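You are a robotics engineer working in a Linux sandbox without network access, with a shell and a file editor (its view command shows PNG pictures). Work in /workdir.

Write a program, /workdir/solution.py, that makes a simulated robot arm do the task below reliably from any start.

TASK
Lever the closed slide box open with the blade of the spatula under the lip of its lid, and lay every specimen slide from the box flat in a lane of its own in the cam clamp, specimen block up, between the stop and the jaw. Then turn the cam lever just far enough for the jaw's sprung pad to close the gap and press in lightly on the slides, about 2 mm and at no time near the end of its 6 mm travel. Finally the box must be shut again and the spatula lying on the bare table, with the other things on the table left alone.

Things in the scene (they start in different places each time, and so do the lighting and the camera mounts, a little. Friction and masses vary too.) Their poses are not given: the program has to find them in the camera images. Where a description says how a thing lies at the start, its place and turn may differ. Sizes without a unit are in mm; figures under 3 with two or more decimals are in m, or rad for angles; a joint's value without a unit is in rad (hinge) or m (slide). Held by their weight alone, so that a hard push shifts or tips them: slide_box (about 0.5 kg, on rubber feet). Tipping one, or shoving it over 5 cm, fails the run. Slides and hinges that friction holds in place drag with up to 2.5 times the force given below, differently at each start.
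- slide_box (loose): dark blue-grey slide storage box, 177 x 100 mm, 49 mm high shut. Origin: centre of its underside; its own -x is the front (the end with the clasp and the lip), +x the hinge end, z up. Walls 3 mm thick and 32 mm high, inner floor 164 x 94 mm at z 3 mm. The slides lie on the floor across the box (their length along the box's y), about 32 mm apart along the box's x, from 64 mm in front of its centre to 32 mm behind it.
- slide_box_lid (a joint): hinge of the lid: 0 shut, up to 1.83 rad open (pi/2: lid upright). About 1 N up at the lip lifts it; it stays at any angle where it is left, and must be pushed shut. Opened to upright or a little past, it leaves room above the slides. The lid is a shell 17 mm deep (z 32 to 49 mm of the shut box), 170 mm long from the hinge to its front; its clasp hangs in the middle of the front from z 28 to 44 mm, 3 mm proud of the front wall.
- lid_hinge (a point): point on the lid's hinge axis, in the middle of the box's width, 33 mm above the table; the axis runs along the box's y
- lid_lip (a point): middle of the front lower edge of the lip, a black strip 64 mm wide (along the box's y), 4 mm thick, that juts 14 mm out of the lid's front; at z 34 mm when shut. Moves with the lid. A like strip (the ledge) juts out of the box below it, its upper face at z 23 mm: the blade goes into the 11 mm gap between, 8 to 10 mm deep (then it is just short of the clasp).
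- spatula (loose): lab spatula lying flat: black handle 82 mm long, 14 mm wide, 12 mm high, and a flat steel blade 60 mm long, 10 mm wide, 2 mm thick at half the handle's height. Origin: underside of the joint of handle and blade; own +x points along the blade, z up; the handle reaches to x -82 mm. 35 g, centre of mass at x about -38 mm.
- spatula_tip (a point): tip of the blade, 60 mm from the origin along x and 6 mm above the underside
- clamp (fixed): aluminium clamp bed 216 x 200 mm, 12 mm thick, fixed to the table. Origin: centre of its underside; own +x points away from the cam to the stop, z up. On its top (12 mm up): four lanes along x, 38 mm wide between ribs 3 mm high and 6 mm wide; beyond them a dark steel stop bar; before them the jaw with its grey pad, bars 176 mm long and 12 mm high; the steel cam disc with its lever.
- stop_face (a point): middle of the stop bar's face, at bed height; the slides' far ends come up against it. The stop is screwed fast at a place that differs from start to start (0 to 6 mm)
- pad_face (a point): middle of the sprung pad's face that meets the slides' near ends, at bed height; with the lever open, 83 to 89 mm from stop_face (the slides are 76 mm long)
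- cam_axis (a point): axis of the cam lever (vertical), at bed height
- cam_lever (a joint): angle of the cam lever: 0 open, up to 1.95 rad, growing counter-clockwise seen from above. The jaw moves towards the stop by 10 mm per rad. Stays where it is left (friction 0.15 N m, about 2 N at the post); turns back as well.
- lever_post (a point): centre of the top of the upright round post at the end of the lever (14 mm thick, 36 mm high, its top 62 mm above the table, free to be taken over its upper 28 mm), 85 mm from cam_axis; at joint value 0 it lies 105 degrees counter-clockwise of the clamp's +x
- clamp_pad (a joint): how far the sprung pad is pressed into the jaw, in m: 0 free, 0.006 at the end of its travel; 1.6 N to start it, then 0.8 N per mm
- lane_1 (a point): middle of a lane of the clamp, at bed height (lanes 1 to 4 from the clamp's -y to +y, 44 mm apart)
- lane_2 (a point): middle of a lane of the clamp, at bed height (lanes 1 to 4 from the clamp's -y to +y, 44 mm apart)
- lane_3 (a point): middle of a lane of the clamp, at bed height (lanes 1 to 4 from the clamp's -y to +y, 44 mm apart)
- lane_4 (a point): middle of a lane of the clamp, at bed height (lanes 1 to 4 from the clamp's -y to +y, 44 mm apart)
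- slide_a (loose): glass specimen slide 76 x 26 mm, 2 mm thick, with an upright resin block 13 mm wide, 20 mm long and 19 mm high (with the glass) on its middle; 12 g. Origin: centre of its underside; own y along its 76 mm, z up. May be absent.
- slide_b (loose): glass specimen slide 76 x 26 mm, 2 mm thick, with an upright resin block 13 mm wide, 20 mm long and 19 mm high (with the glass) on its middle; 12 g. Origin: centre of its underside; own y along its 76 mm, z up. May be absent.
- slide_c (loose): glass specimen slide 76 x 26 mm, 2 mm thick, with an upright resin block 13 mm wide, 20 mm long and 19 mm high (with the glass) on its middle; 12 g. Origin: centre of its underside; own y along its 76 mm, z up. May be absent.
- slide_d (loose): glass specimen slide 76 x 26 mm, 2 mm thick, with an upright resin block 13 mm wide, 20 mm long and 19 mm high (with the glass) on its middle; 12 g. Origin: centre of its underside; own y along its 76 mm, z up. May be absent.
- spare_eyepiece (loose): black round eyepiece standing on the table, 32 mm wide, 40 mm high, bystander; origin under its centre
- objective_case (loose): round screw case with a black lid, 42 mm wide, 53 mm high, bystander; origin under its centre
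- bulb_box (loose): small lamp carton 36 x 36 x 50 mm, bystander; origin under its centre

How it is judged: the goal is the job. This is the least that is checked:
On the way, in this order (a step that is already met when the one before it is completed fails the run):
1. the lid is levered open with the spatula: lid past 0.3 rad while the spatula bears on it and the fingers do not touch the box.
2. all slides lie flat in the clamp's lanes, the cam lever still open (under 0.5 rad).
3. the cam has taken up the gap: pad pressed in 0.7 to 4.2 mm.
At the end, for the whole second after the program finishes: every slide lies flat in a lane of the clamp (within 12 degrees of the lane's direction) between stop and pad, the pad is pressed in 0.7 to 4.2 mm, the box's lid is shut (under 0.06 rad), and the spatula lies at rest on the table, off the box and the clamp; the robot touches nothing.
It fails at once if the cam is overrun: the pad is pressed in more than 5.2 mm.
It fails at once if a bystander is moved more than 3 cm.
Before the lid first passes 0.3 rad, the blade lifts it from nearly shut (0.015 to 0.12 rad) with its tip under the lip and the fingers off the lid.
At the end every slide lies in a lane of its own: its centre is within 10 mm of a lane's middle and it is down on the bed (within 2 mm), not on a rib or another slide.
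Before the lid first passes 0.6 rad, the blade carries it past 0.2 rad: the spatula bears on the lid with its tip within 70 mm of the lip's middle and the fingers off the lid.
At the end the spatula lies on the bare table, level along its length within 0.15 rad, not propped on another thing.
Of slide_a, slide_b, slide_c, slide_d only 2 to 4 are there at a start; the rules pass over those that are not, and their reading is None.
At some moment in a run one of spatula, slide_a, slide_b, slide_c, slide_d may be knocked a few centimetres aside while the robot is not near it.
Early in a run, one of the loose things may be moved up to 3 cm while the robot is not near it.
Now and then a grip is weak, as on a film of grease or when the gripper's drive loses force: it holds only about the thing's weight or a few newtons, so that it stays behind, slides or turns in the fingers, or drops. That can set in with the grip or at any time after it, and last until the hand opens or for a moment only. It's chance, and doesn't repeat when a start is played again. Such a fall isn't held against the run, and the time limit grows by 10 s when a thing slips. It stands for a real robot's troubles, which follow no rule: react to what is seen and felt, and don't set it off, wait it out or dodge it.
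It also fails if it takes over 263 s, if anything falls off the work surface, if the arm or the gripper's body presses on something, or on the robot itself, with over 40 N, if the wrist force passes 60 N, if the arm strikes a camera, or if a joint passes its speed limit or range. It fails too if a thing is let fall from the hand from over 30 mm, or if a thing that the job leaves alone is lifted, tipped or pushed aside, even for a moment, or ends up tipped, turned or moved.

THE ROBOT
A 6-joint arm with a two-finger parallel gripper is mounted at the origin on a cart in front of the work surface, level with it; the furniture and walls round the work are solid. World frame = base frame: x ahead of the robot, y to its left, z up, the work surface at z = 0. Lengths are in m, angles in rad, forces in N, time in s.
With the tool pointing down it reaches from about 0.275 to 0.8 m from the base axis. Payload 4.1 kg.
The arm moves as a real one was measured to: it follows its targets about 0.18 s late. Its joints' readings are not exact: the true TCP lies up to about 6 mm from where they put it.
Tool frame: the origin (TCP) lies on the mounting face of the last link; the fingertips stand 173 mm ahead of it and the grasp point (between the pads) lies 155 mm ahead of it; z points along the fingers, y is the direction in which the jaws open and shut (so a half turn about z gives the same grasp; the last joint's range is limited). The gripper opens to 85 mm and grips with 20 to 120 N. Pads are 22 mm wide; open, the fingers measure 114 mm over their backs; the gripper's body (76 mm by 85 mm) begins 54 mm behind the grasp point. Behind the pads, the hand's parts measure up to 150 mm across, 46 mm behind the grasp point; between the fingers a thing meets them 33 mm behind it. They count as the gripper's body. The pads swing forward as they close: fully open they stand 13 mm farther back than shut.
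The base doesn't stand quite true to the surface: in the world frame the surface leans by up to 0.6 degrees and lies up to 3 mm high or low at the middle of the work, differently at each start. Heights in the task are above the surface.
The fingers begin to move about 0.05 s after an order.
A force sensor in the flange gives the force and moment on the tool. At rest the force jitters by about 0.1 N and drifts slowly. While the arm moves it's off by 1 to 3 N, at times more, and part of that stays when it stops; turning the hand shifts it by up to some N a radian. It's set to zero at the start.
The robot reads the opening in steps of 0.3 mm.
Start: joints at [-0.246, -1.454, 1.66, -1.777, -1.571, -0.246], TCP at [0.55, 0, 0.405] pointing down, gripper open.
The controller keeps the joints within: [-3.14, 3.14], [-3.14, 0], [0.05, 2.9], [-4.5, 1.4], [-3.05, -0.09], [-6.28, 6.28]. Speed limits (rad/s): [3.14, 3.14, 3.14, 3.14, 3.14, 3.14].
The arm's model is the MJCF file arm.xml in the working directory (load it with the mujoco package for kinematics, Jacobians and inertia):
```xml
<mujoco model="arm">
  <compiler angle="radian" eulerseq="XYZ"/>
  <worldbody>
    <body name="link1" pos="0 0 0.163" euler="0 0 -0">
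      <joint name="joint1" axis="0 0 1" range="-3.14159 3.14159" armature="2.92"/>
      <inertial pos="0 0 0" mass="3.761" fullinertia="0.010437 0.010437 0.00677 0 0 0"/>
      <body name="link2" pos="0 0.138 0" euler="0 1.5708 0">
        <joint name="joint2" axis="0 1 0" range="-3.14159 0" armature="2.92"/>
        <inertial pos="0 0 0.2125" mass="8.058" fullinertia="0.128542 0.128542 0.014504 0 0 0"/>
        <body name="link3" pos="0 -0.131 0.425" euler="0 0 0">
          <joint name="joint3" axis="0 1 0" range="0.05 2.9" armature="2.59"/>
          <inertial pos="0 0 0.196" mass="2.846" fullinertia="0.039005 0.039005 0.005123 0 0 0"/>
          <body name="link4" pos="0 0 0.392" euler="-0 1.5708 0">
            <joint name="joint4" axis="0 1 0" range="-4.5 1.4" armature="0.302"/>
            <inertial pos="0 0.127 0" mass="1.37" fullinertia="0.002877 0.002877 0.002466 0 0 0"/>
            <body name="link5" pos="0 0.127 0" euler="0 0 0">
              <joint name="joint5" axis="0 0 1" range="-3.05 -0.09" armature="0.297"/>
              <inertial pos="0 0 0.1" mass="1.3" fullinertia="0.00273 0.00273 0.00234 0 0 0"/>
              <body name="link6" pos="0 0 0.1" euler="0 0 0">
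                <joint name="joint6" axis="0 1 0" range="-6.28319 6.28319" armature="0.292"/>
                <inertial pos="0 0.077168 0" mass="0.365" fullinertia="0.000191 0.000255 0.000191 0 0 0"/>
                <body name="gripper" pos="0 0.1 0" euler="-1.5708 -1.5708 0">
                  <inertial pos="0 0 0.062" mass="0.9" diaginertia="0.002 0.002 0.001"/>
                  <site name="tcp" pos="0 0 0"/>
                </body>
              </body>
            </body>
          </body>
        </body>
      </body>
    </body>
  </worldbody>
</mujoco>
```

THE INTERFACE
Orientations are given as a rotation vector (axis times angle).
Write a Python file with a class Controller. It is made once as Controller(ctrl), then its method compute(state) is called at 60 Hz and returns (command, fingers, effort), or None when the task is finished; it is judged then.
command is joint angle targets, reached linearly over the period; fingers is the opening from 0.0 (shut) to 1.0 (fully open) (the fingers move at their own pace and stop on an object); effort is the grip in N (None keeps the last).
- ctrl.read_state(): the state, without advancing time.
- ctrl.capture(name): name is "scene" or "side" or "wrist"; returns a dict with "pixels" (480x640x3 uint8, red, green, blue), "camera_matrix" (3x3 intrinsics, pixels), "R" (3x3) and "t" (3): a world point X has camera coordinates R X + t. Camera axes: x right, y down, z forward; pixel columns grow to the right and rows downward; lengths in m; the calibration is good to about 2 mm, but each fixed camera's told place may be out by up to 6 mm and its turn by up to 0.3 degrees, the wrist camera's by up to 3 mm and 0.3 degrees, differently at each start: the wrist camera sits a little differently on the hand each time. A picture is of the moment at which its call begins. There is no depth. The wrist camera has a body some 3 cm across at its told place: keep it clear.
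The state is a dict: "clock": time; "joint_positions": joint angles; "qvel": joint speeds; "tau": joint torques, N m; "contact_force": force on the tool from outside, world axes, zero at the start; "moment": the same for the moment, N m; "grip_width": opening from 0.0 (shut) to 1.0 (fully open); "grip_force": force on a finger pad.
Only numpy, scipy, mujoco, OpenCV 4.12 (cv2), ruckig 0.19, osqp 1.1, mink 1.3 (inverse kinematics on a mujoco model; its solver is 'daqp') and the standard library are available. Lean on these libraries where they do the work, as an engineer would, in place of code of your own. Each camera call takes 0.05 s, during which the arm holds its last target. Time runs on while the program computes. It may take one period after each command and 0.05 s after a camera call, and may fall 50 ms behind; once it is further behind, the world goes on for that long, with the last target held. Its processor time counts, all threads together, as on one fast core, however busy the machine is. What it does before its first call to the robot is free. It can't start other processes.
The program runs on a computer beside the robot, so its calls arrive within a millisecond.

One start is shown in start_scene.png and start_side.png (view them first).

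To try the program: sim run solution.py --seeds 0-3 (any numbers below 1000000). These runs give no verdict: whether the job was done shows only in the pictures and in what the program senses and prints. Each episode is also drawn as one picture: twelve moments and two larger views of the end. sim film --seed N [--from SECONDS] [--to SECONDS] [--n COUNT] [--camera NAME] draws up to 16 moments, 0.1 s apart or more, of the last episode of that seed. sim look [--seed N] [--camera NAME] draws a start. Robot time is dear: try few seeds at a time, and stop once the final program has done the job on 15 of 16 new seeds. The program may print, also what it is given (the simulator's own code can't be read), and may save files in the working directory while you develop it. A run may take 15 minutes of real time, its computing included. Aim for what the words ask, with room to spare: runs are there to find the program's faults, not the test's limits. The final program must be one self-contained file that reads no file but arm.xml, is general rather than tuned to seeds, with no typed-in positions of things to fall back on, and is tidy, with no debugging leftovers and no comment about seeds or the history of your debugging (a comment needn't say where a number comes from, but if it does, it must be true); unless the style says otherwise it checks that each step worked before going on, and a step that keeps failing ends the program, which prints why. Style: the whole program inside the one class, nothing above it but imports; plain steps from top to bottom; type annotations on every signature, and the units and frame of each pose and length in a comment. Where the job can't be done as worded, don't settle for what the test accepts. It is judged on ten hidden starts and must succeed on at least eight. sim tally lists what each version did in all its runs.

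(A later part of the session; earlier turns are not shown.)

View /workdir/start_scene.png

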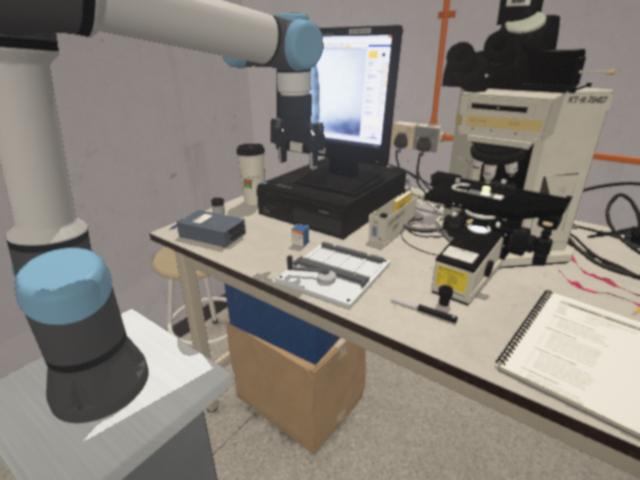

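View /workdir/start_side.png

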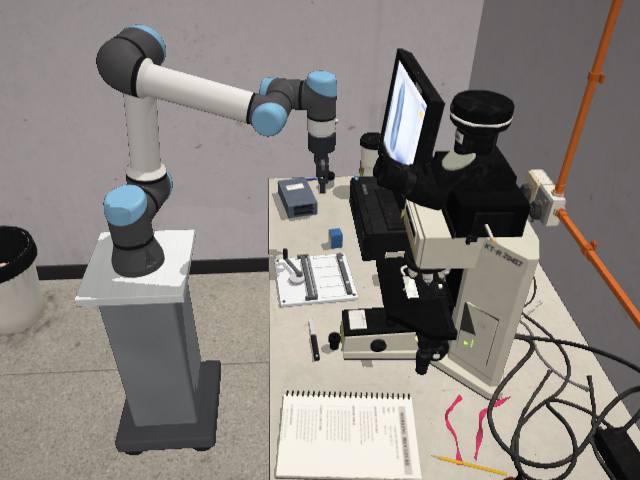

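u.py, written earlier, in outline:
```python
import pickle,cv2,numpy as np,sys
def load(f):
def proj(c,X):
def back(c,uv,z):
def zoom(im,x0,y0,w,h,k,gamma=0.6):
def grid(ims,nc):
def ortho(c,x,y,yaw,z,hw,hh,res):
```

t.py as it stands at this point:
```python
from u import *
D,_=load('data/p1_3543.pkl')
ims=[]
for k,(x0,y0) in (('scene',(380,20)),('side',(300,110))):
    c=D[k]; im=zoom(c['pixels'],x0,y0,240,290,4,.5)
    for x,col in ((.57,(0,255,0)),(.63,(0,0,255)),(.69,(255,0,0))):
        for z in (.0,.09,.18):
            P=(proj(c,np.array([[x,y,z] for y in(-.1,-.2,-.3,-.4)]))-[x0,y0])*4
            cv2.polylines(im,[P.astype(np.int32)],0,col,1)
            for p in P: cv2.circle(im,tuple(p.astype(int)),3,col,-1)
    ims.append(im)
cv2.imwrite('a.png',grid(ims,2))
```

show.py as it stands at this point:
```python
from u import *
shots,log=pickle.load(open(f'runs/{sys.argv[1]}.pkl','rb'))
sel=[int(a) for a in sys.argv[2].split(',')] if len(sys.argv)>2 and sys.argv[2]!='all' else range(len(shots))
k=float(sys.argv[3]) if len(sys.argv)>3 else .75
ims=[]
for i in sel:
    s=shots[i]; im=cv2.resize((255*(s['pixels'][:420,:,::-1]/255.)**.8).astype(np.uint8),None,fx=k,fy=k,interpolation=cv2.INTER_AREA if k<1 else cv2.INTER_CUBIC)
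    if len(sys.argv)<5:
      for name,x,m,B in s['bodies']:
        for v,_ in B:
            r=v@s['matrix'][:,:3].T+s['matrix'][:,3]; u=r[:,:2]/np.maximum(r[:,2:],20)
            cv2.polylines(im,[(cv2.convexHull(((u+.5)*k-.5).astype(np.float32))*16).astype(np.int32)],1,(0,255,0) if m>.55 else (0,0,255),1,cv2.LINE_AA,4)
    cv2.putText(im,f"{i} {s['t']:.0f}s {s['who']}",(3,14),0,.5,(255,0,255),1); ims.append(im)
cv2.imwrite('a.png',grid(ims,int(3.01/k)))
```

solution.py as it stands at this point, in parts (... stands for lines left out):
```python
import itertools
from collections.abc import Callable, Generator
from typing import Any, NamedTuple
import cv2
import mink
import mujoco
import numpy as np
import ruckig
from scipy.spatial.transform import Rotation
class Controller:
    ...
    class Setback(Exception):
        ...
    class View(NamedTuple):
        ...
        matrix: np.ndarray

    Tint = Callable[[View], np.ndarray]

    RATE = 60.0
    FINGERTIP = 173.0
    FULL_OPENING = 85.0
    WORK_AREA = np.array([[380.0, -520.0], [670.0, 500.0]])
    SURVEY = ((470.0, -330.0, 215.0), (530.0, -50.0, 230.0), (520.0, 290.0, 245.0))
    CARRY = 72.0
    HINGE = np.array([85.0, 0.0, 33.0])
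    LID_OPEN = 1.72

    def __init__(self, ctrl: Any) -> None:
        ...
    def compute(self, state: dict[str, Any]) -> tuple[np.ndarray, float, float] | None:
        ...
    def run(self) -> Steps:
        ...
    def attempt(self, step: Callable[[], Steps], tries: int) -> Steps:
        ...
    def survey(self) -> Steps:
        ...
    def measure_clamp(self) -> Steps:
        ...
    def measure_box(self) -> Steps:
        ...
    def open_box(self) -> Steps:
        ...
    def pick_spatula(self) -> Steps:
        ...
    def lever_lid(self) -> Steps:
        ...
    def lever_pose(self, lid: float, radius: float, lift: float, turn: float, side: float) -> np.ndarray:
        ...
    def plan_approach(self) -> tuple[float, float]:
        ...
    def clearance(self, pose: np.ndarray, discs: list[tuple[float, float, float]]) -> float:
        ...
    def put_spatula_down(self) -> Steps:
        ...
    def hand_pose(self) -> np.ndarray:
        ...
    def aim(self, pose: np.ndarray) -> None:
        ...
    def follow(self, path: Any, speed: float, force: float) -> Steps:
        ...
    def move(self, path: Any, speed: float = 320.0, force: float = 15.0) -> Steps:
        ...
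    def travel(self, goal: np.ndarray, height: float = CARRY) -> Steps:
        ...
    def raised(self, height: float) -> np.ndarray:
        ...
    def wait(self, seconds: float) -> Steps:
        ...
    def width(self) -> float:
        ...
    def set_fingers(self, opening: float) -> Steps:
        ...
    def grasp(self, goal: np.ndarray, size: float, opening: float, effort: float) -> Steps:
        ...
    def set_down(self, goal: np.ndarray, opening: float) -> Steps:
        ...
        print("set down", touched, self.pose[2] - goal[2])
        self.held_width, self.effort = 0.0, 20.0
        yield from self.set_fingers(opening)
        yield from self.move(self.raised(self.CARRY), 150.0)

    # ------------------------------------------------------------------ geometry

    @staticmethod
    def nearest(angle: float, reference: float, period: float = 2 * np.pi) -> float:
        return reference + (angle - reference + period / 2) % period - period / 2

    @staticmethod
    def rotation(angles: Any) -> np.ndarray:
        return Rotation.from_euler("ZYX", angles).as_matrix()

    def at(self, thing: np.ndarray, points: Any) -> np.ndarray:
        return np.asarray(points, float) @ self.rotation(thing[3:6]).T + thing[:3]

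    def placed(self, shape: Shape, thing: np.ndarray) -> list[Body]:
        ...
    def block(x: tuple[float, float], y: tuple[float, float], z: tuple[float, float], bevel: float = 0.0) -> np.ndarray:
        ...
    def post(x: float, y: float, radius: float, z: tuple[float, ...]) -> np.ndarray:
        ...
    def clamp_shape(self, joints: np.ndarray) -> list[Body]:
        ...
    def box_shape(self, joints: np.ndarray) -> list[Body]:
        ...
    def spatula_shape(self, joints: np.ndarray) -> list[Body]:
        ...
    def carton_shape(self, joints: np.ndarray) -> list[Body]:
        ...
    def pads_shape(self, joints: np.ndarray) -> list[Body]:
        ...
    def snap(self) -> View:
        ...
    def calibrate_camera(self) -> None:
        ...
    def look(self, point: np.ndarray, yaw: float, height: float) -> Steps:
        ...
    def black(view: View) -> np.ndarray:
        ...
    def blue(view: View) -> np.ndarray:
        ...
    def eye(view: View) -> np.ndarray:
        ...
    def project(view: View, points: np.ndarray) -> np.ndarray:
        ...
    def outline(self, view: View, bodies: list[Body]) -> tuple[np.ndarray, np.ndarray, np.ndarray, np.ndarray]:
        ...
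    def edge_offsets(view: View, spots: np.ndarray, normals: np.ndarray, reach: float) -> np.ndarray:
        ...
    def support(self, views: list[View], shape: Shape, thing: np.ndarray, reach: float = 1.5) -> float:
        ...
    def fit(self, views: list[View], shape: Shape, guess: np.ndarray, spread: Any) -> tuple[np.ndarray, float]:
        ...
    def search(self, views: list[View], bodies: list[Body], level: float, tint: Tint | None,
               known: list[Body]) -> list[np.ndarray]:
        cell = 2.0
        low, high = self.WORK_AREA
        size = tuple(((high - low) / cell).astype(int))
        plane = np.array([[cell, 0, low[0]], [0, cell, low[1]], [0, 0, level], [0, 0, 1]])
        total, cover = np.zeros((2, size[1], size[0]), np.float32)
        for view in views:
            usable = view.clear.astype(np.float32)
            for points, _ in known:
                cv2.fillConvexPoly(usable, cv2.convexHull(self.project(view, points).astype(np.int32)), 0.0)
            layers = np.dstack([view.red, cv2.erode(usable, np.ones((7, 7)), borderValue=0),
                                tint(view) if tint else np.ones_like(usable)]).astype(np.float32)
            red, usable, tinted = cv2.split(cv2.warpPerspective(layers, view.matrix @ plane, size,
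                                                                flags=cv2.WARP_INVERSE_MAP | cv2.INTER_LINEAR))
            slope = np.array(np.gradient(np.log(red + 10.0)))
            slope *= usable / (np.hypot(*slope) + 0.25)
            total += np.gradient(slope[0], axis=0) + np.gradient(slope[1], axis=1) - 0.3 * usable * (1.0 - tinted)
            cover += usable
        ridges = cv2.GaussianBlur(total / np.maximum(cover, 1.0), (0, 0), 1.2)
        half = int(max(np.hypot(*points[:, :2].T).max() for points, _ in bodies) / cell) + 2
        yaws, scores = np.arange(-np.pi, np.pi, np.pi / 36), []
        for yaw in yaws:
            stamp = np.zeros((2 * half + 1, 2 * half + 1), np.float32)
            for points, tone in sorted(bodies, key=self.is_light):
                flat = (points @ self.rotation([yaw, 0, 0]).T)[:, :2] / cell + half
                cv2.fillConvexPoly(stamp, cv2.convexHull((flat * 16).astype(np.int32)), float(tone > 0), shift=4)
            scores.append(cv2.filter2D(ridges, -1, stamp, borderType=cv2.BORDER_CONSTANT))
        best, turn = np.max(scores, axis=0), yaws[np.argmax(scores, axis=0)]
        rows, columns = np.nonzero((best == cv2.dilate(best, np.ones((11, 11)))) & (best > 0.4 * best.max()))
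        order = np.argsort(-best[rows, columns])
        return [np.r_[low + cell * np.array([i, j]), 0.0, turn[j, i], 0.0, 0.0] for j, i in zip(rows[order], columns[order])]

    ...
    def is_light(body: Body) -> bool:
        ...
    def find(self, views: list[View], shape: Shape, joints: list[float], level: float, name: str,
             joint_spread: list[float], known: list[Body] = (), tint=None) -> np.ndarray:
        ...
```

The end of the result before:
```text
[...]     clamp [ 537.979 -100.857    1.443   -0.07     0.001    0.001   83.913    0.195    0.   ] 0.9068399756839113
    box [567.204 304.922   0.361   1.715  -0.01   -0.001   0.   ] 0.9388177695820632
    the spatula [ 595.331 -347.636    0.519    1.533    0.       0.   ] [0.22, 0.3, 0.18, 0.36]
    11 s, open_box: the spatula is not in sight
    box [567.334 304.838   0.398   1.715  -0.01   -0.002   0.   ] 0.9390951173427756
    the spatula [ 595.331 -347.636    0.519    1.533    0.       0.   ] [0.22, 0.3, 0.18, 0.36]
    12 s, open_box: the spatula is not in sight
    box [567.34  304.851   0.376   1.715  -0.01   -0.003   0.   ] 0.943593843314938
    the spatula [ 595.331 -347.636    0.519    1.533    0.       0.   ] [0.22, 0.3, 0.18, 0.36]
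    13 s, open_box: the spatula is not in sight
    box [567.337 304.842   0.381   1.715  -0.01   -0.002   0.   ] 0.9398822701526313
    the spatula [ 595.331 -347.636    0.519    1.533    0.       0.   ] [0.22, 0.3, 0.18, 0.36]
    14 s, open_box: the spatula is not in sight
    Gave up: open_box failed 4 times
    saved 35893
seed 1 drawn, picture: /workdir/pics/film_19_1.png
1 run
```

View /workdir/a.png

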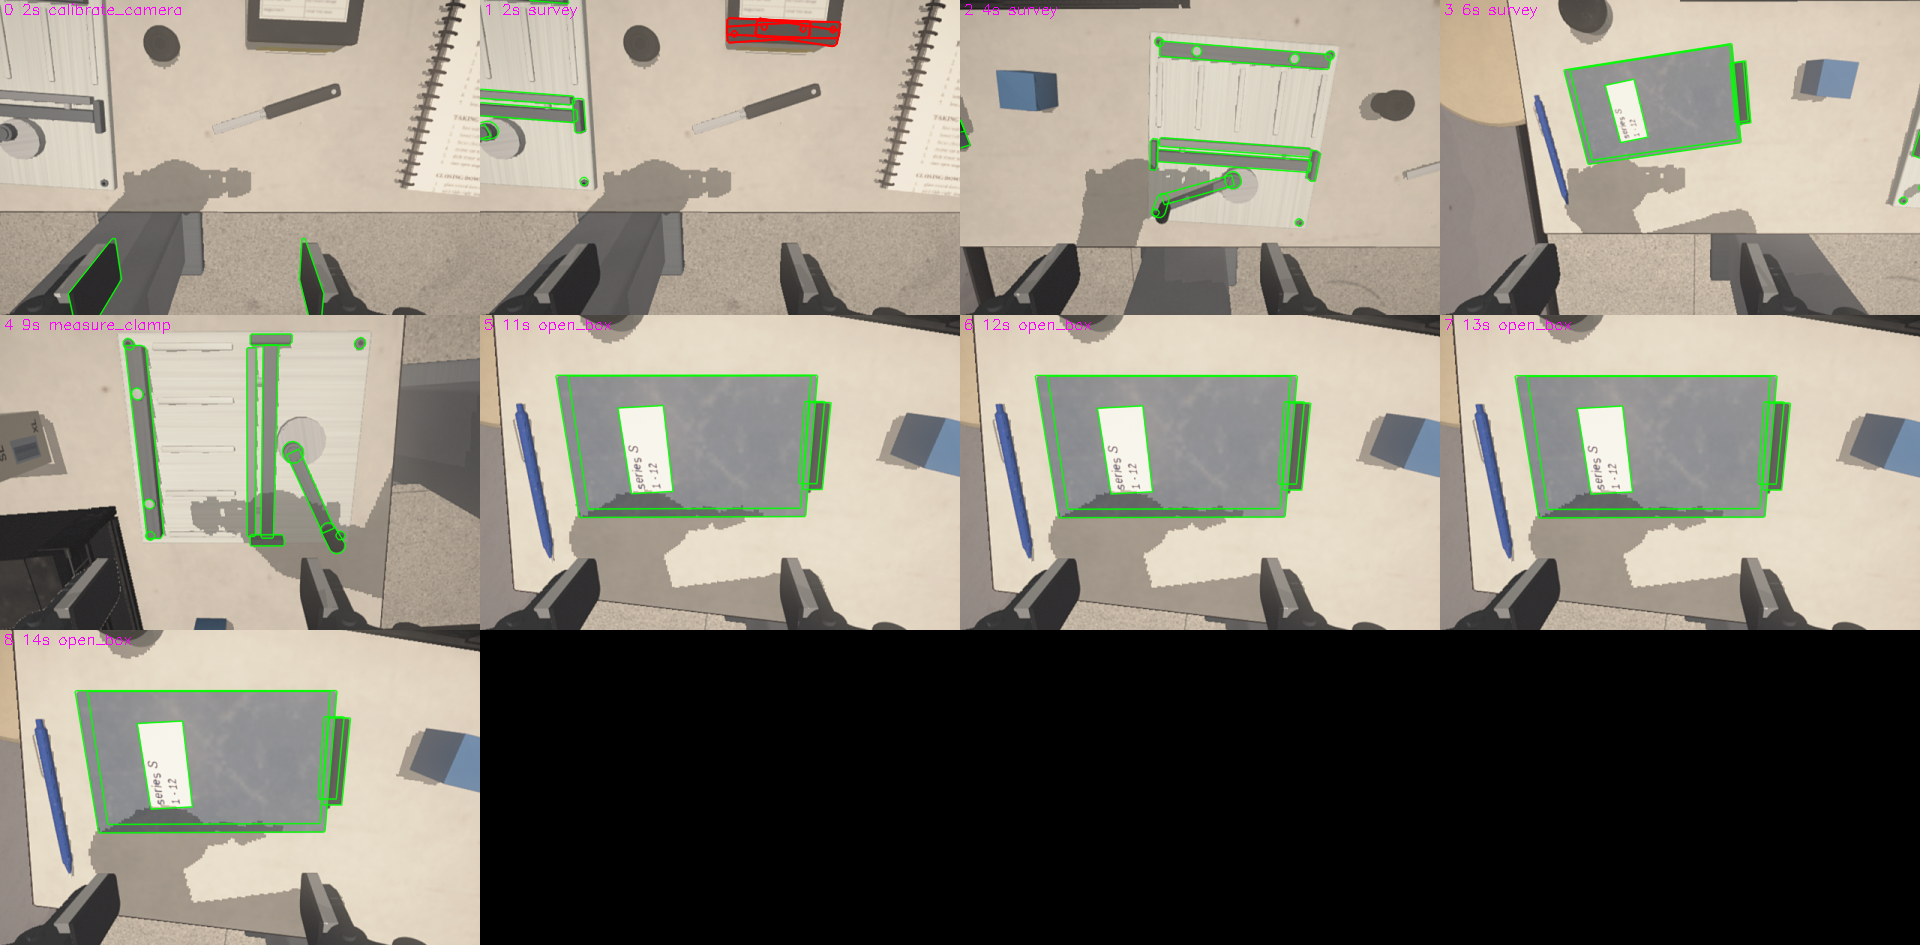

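```bash
cd /workdir; cat > off.py <<'E'
from u import *
import glob,time,solution
C=solution.Controller(None)
def mk(s): return C.View(s['pixels'],cv2.GaussianBlur(s['pixels'][...,0].astype(np.float32),(0,0),.7),s['clear'],s['matrix'])
def shots(f): return pickle.load(open(f,'rb'))[0]
E
cat > t.py <<'E'
from off import *
ims=[]
for f in sorted(glob.glob('runs/*.pkl')):
    V=[mk(s) for s in shots(f)[1:4]]; print(f); t=time.time()
    cl=C.find(V,C.clamp_shape,[82.,.1,0],24,'clamp',[3.,0,0]); bx=C.find(V,C.box_shape,[0.],49,'box',[0.])
    kn=C.placed(C.clamp_shape,cl)+C.placed(C.box_shape,bx)
    for a in ((C.spatula_shape,[],10,'spat',[],kn,C.black),(C.carton_shape,[],50,'carton',[],kn,C.blue)):
        try: C.find(V,*a)
        except Exception as e: print(e)
    print(time.time()-t)
    im=V[0].pixels[...,::-1].copy(); im[C.black(V[0]),1]=200; ims.append(im[:330])
cv2.imwrite('a.png',cv2.resize(grid(ims,4),None,fx=.7,fy=.7))
E
OMP_NUM_THREADS=1 python3 t.py
```

View /workdir/a.png

```text
runs/34230.pkl
clamp [523.3444 -71.7771  -3.4883   0.0838   0.       0.      81.3314   0.1      0.    ] [0.84]
box [542.1154 286.048   -3.1392   1.2696   0.       0.       0.    ] [0.92]
spat [544.4487 467.627   -0.9066  -0.0017   0.       0.    ] [0.39, 0.38, 0.35, 0.37]
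spat is not in sight
carton [514.3205 316.7421   0.2097  -1.8786   0.       0.    ] [0.22, 0.28, 0.24]
carton is not in sight
1.9219436645507812
runs/34803.pkl
clamp [511.2145 -72.369   -1.5004   0.0087   0.       0.      80.8903   0.1      0.    ] [0.78]
box [486.0292 213.7411  -1.5893   1.7311   0.       0.       0.    ] [0.94]
spat [460.6159 469.0037  -0.6541  -3.1189   0.       0.    ] [0.42, 0.37, 0.33, 0.34]
carton [ 628.5651 -399.0575   -0.0054   -3.1752    0.        0.    ] [0.0, 0.05, 0.05, 0.17]
carton is not in sight
2.003401279449463
runs/34918.pkl
clamp [536.7045 -64.3746   1.1796   0.104    0.       0.      85.252    0.1      0.    ] [0.89]
box [553.5989 259.4729   3.2521   1.573    0.       0.       0.    ] [0.93]
spat [540.5196 472.3999  -1.3779  -0.0156   0.       0.    ] [0.33, 0.39, 0.34, 0.34]
spat is not in sight
carton [576.0095 104.7199   1.6305  -1.9101   0.       0.    ] [0.02, 0.91]
1.8757832050323486
runs/34942.pkl
clamp [ 536.8037 -136.1425   -1.6401    0.1123    0.        0.       81.1053    0.1       0.    ] [0.81]
box [492.5011 301.3637   1.3014   1.5775   0.       0.       0.    ] [0.93]
spat [541.4704 474.5217  -0.7568  -0.0068   0.       0.    ] [0.68, 0.67, 0.61, 0.6]
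carton [ 626.1006 -407.9456   -0.1119   -3.1724    0.        0.    ] [0.0, 0.07, 0.04, 0.13]
carton is not in sight
2.129765510559082
runs/35532.pkl
clamp [ 517.7426 -113.0821   -4.1838    0.0775    0.        0.       85.4103    0.1       0.    ] [0.81]
box [512.9796 225.3211  -2.0725   1.6234   0.       0.       0.    ] [0.88]
spat [543.3334 472.336   -1.9052  -0.0117   0.       0.    ] [0.55, 0.5, 0.38, 0.33]
carton [550.3946 178.3657   1.736   -3.0398   0.       0.    ] [0.26, 0.16, 0.25]
carton is not in sight
2.0277743339538574
runs/35893.pkl
clamp [ 537.2681 -100.5083   -0.7211   -0.074     0.        0.       84.1416    0.1       0.    ] [0.77]
box [566.839  305.1602   0.2692   1.7158   0.       0.       0.    ] [0.96]
spat [ 595.3308 -347.6359    0.5192    1.5332    0.        0.    ] [0.22, 0.3, 0.18, 0.36]
spat is not in sight
carton [397.0756 144.5996  -0.      -3.1439   0.       0.    ] [0.03, 0.02]
carton is not in sight
2.0751700401306152
runs/35950.pkl
clamp [ 523.2453 -157.6189   -2.9115    0.1242    0.        0.       83.0158    0.1       0.    ] [0.82]
box [548.0273 258.2856   3.4659   1.4717   0.       0.       0.    ] [0.8]
spat [541.3303 472.4243  -0.4662  -0.0026   0.       0.    ] [0.38, 0.37, 0.33, 0.33]
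spat is not in sight
carton [ 630.1259 -474.0001    0.0075   -3.1421    0.        0.    ] [0.0, 0.0, 0.0, 0.05]
carton is not in sight
2.1991841793060303
runs/35971.pkl
clamp [525.0661 -80.6003   1.1732   0.1321   0.       0.      84.6411   0.1      0.    ] [0.77]
box [517.6563 213.4203   2.4374   1.3834   0.       0.       0.    ] [0.87]
spat [457.9615 471.3893  -0.4788  -3.0933   0.       0.    ] [0.33, 0.4, 0.29, 0.32]
spat is not in sight
carton [ 627.859  -401.9714   -0.1238   -3.1555    0.        0.    ] [0.0, 0.04, 0.0, 0.09]
carton is not in sight
2.1739230155944824
runs/35995.pkl
clamp [ 515.2866 -119.537    -0.0799    0.0269    0.        0.       84.0025    0.1       0.    ] [0.76]
box [592.6396 284.2833   2.755    1.4297   0.       0.       0.    ] [0.96]
spat [ 584.616  -458.5795    0.7142   -1.6068    0.        0.    ] [0.39, 0.22, 0.39, 0.33]
spat is not in sight
carton [596.1638  82.4424   0.7487  -3.0076   0.       0.    ] [0.92]
2.1529853343963623
runs/36186.pkl
clamp [ 526.3522 -192.0274    0.2812   -0.0393    0.        0.       81.7982    0.1       0.    ] [0.93]
box [505.2356 235.1431  -0.5359   1.6637   0.       0.       0.    ] [0.92]
spat [542.5924 467.8595  -0.4946  -0.0089   0.       0.    ] [0.31, 0.38, 0.34, 0.33]
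spat is not in sight
carton [614.1519  59.0507  -1.4595  -1.926    0.       0.    ] [0.89]
1.881603479385376
```

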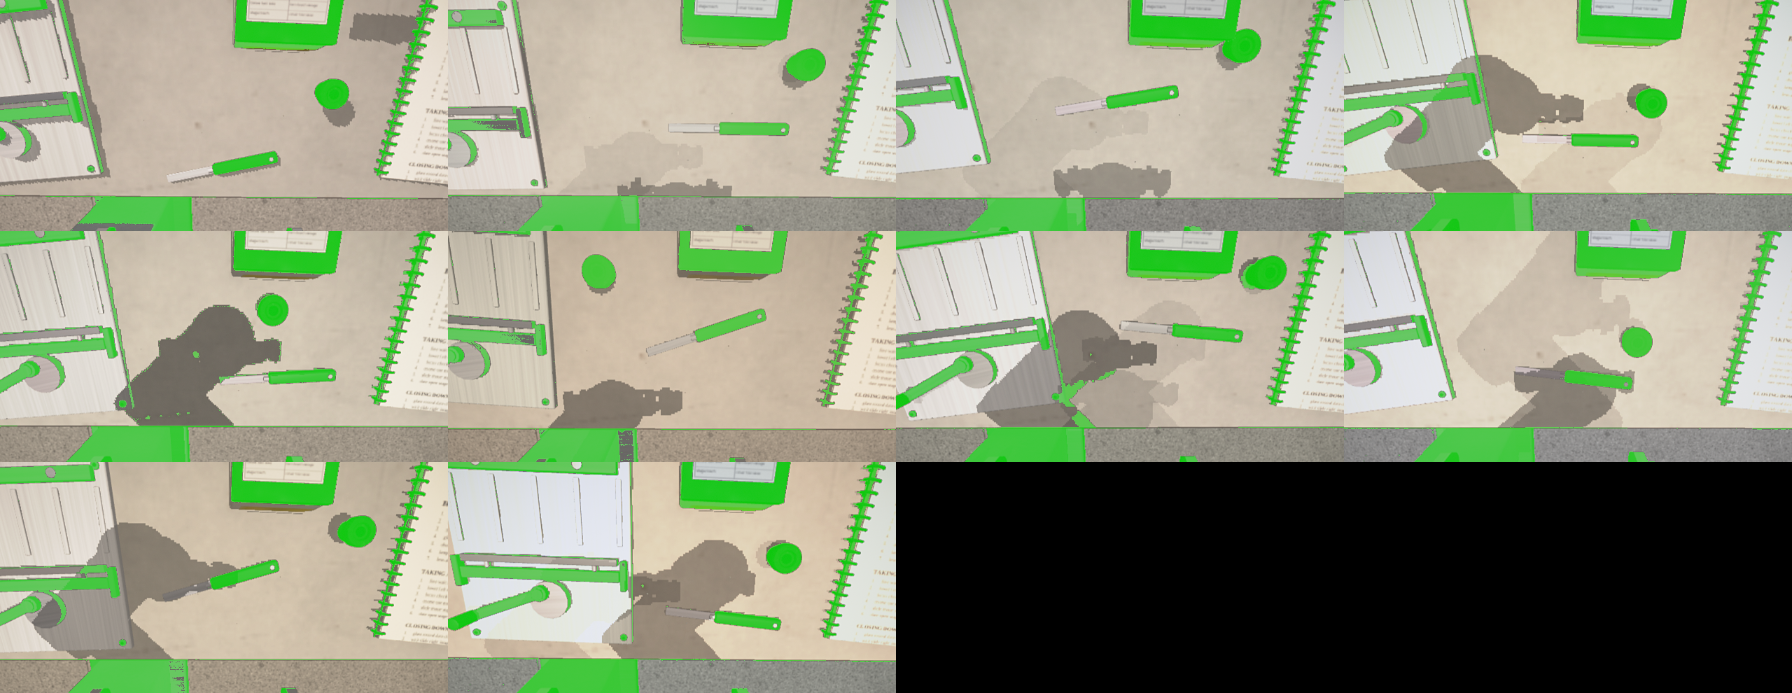

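```bash
cd /workdir; python3 - <<'E'
s=open('solution.py').read()
a=s.index("            layers = np.dstack"); b=s.index("    @staticmethod\n    def is_light")
s=s[:a]+'''            usable = cv2.erode(usable, np.ones((7, 7)), borderValue=0)
            tinted = cv2.dilate(tint(view).astype(np.float32), np.ones((7, 7))) if tint else usable
            red, usable, tinted = cv2.split(cv2.warpPerspective(np.dstack([view.red, usable, tinted]), view.matrix @ plane,
                                                                size, flags=cv2.WARP_INVERSE_MAP | cv2.INTER_LINEAR))
            slope = np.array(np.gradient(np.log(red + 10.0)))
            slope *= usable * tinted / (np.hypot(*slope) + 0.25)
            total += np.gradient(slope[0], axis=0) + np.gradient(slope[1], axis=1)
            cover += usable
        ridges = cv2.GaussianBlur(total / np.maximum(cover, 1.0), (0, 0), 1.0)
        middle = bodies[0][0].mean(axis=0) * [1, 1, 0]
        half = int(max(np.hypot(*(points - middle)[:, :2].T).max() for points, _ in bodies) / cell) + 2
        yaws, scores = np.arange(-np.pi, np.pi, np.pi / 36), []
        for yaw in yaws:
            stamp = np.zeros((2 * half + 1, 2 * half + 1), np.float32)
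            for points, tone in sorted(bodies, key=self.is_light):
                flat = ((points - middle) @ self.rotation([yaw, 0, 0]).T)[:, :2] / cell + half
                cv2.fillConvexPoly(stamp, cv2.convexHull((flat * 16).astype(np.int32)), float(tone > 0), shift=4)
            scores.append(cv2.filter2D(ridges, -1, stamp, borderType=cv2.BORDER_CONSTANT))
        best, turn = np.max(scores, axis=0), yaws[np.argmax(scores, axis=0)]
        rows, columns = np.nonzero((best == cv2.dilate(best, np.ones((15, 15)))) & (best > 0.4 * best.max()))
        places = []
        for j, i in sorted(zip(rows, columns), key=best.__getitem__, reverse=True):
            origin = np.r_[low + cell * np.array([i, j]), 0.0] - self.rotation([turn[j, i], 0, 0]) @ middle
            places.append(np.r_[origin, turn[j, i], 0.0, 0.0])
        return places

'''+s[b:]
s=s.replace("[670.0, 500.0]","[670.0, 450.0]").replace("middle = bodies[0][0].mean(axis=0) * [1, 1, 0]","corners = np.vstack([points for points, _ in bodies])\n        middle = (corners.min(axis=0) + corners.max(axis=0)) * [0.5, 0.5, 0.0]")
s=s.replace("max(np.hypot(*(points - middle)[:, :2].T).max() for points, _ in bodies)","np.hypot(*(corners - middle)[:, :2].T).max()")
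open('solution.py','w').write(s)
E
OMP_NUM_THREADS=1 python3 t.py | grep -v -E "^(clamp|box)"
```

```text
runs/34230.pkl
spat [ 430.7696 -321.8181   -1.5767    1.7705    0.        0.    ] [0.81]
carton [594.736  102.0041  -3.3201  -2.8098   0.       0.    ] [0.92]
1.7749919891357422
runs/34803.pkl
spat [ 480.7994 -393.6987   -2.6515    1.557     0.        0.    ] [0.92]
carton [623.8867  85.563   -1.8179  -1.7619   0.       0.    ] [0.94]
1.834794521331787
runs/34918.pkl
spat [ 511.4054 -321.6674   -1.8183    1.7309    0.        0.    ] [0.88]
carton [576.002  104.7265   1.6386  -1.9124   0.       0.    ] [0.91]
1.7246992588043213
runs/34942.pkl
spat [ 462.4589 -422.6562   -2.7746   -1.5946    0.        0.    ] [0.71]
carton [614.9765 114.4478  -0.0296  -3.1359   0.       0.    ] [0.91]
1.4369666576385498
runs/35532.pkl
spat [ 457.7419 -390.7872   -2.6071    1.6142    0.        0.    ] [0.82]
carton [557.8328 410.6407   0.1777  -2.9882   0.       0.    ] [0.24, 0.22, 0.18, 0.16]
carton is not in sight
1.6334917545318604
runs/35893.pkl
spat [ 509.1295 -367.6797   -1.9889    1.887     0.        0.    ] [0.92]
carton [594.4723 119.5341  -1.1914  -3.2323   0.       0.    ] [0.91]
1.62611722946167
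runs/35950.pkl
spat [ 515.808  -399.702    -3.6501    1.4763    0.        0.    ] [0.9]
carton [591.0255  68.5395   1.2289  -2.0159   0.       0.    ] [0.86]
1.634727954864502
runs/35971.pkl
spat [ 459.4157 -333.8914   -0.7028    1.4504    0.        0.    ] [0.73]
carton [620.39    90.9368   1.5876  -2.8834   0.       0.    ] [0.87]
1.5603764057159424
runs/35995.pkl
spat [ 489.8728 -324.0603   -2.9158    1.8508    0.        0.    ] [0.86]
carton [596.1762  82.4466   0.7554  -3.0091   0.       0.    ] [0.92]
1.6238813400268555
runs/36186.pkl
spat [ 448.646  -391.508    -2.7195    1.4388    0.        0.    ] [0.89]
carton [613.8663  57.5126  -3.5674  -1.9342   0.       0.    ] [0.71]
1.916015625
```

```bash
cd /workdir; cat > t2.py <<'E'
from off import *
V=[mk(s) for s in shots('runs/35532.pkl')[1:4]]; ims=[]
for v in V[1:]:
    im=v.pixels[...,::-1].copy(); ims.append(im.copy()); im[C.blue(v),1]=255; ims.append(im)
print(C.search(V,C.carton_shape([]),50,C.blue,[]))
cv2.imwrite('b.png',cv2.resize(grid(ims,4),None,fx=.7,fy=.7))
E
python3 t2.py; cat solution.py devtail.py devextra.py > dev.py; sim run dev.py --seeds 1; python3 show.py 35893
```

View /workdir/a.png

View /workdir/b.png

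```text
[array([560.    , 410.    ,   0.    ,  -2.9671,   0.    ,   0.    ]), array([492.    , 400.    ,   0.    ,  -2.9671,   0.    ,   0.    ]), array([524.    , 404.    ,   0.    ,  -3.0543,   0.    ,   0.    ]), array([554.    , 438.    ,   0.    ,  -2.9671,   0.    ,   0.    ]), array([484.    , 428.    ,   0.    ,  -3.0543,   0.    ,   0.    ]), array([524.    , 434.    ,   0.    ,  -2.9671,   0.    ,   0.    ]), array([630.    , 108.    ,   0.    ,  -2.3562,   0.    ,   0.    ]), array([636.    ,  84.    ,   0.    ,  -2.2689,   0.    ,   0.    ])]
seed 1: stopped at 17.82 s: the arm or the gripper's body pressed on something with over 40 N (gripper body on microscope_c16) (17.82 s, 1.13 s of it while the program computed)
  peaks (forces smoothed over 0.04 s; joint_speed as a share of its limit): {'wrist_N': 45.01, 'joint_speed': 0.41}
  printed:
    camera [0.792 1.575 1.321] [ 83.59  -16.257 143.074] 0.8357528708272142
    the clamp [ 537.268 -100.508   -0.721   -0.074    0.       0.      84.142    0.1      0.   ] [0.77]
    the box [566.839 305.163   0.268   1.716   0.      0.      0.   ] [0.96]
    clamp [ 537.98  -100.857    1.445   -0.07     0.001    0.001   83.907    0.195    0.   ] 0.9089132553283679
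    box [567.201 304.926   0.356   1.715  -0.01   -0.001   0.   ] 0.939275065090459
    the spatula [ 509.129 -367.68    -1.989    1.887    0.       0.   ] [0.92]
    the carton [594.472 119.534  -1.191  -3.232   0.      0.   ] [0.91]
    spatula [ 508.885 -368.439   -0.736    1.887    0.001    0.   ] 0.9181240703145642
    18 s, open_box: the hand met something
    18 s, open_box: the hand met something
    18 s, open_box: the hand met something
seed 1 drawn, picture: /workdir/pics/film_20_1.png
1 run
```

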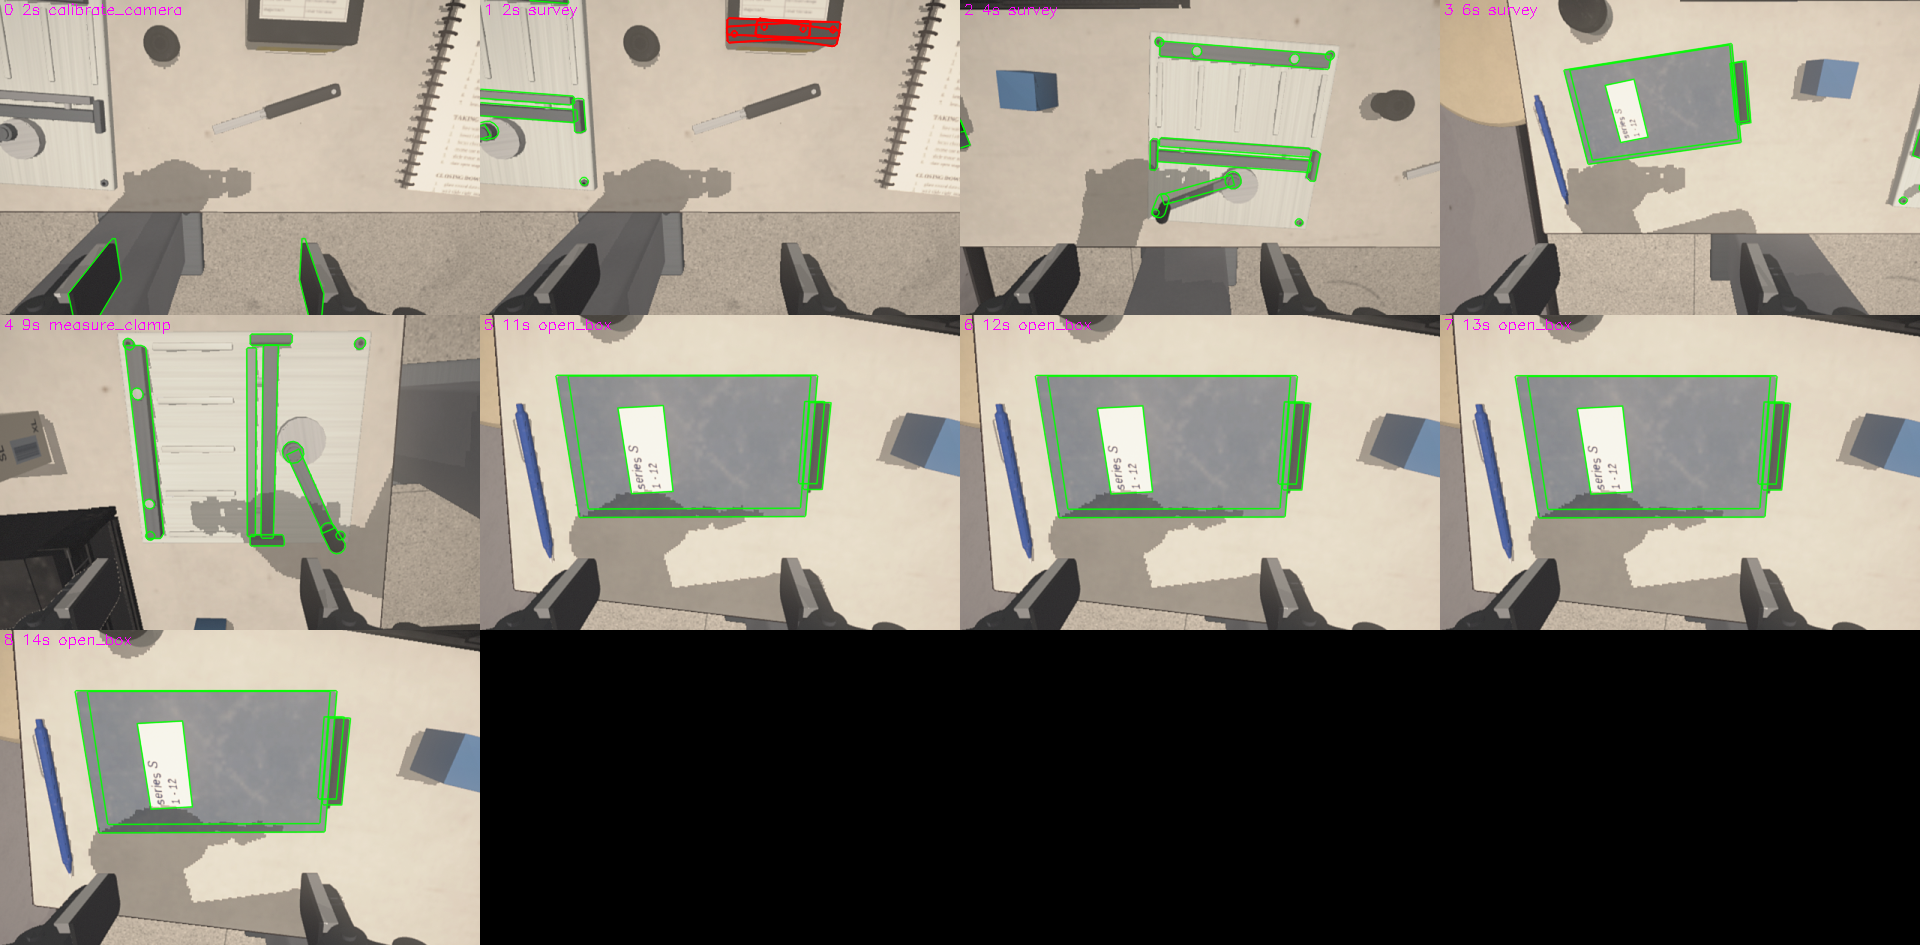

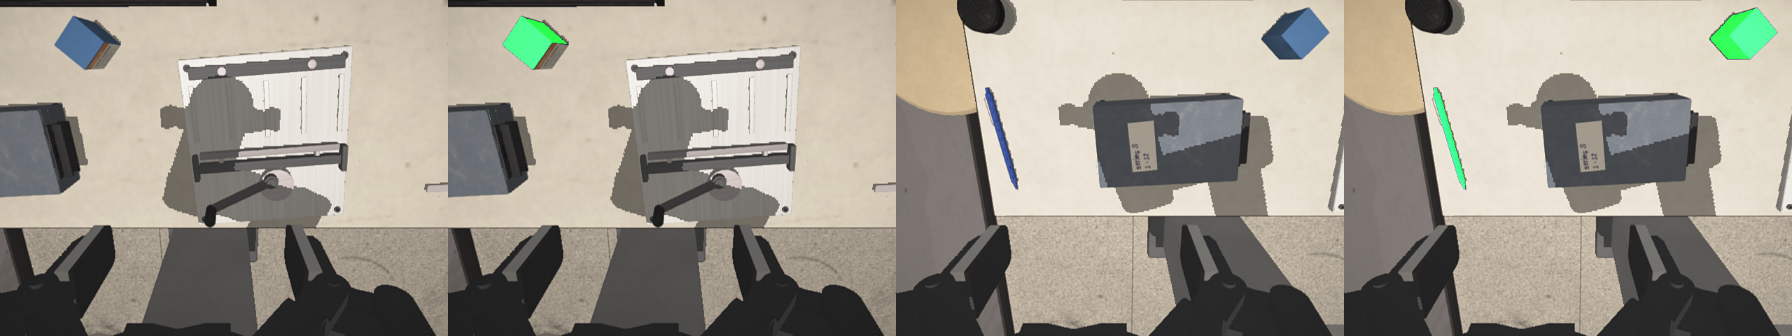

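```bash
cd /workdir; sim film --seed 1 --from 16.9 --to 17.8 --n 4 --camera side; cat > t2.py <<'E'
from off import *
S=shots('runs/34803.pkl'); D,_=load('data/p1_3543.pkl')
s=S[1]; c=dict(R=s['matrix'][:,:3],t=s['matrix'][:,3]/1000,camera_matrix=np.eye(3))
cv2.imwrite('a.png',grid([ruled(ortho(c,.6,-.36,0,z,.08,.09,.0003),.08,.09,.0003) for z in (.07,.08,.09)],3))
E
python3 t2.py; ls -t pics | head -1
```

View /workdir/a.png

```text
picture: /workdir/pics/part_0_1.png
part_0_1.png
Traceback (most recent call last):
  File "/workdir/t2.py", line 4, in <module>
    cv2.imwrite('a.png',grid([ruled(ortho(c,.6,-.36,0,z,.08,.09,.0003),.08,.09,.0003) for z in (.07,.08,.09)],3))
                                    ~~~~~^^^^^^^^^^^^^^^^^^^^^^^^^^^^^
  File "/workdir/u.py", line 22, in ortho
    return cv2.warpPerspective(c['pixels'],H,(int(2*hw/res),int(2*hh/res)),flags=cv2.WARP_INVERSE_MAP|cv2.INTER_CUBIC)
                               ~^^^^^^^^^^
KeyError: 'pixels'
```

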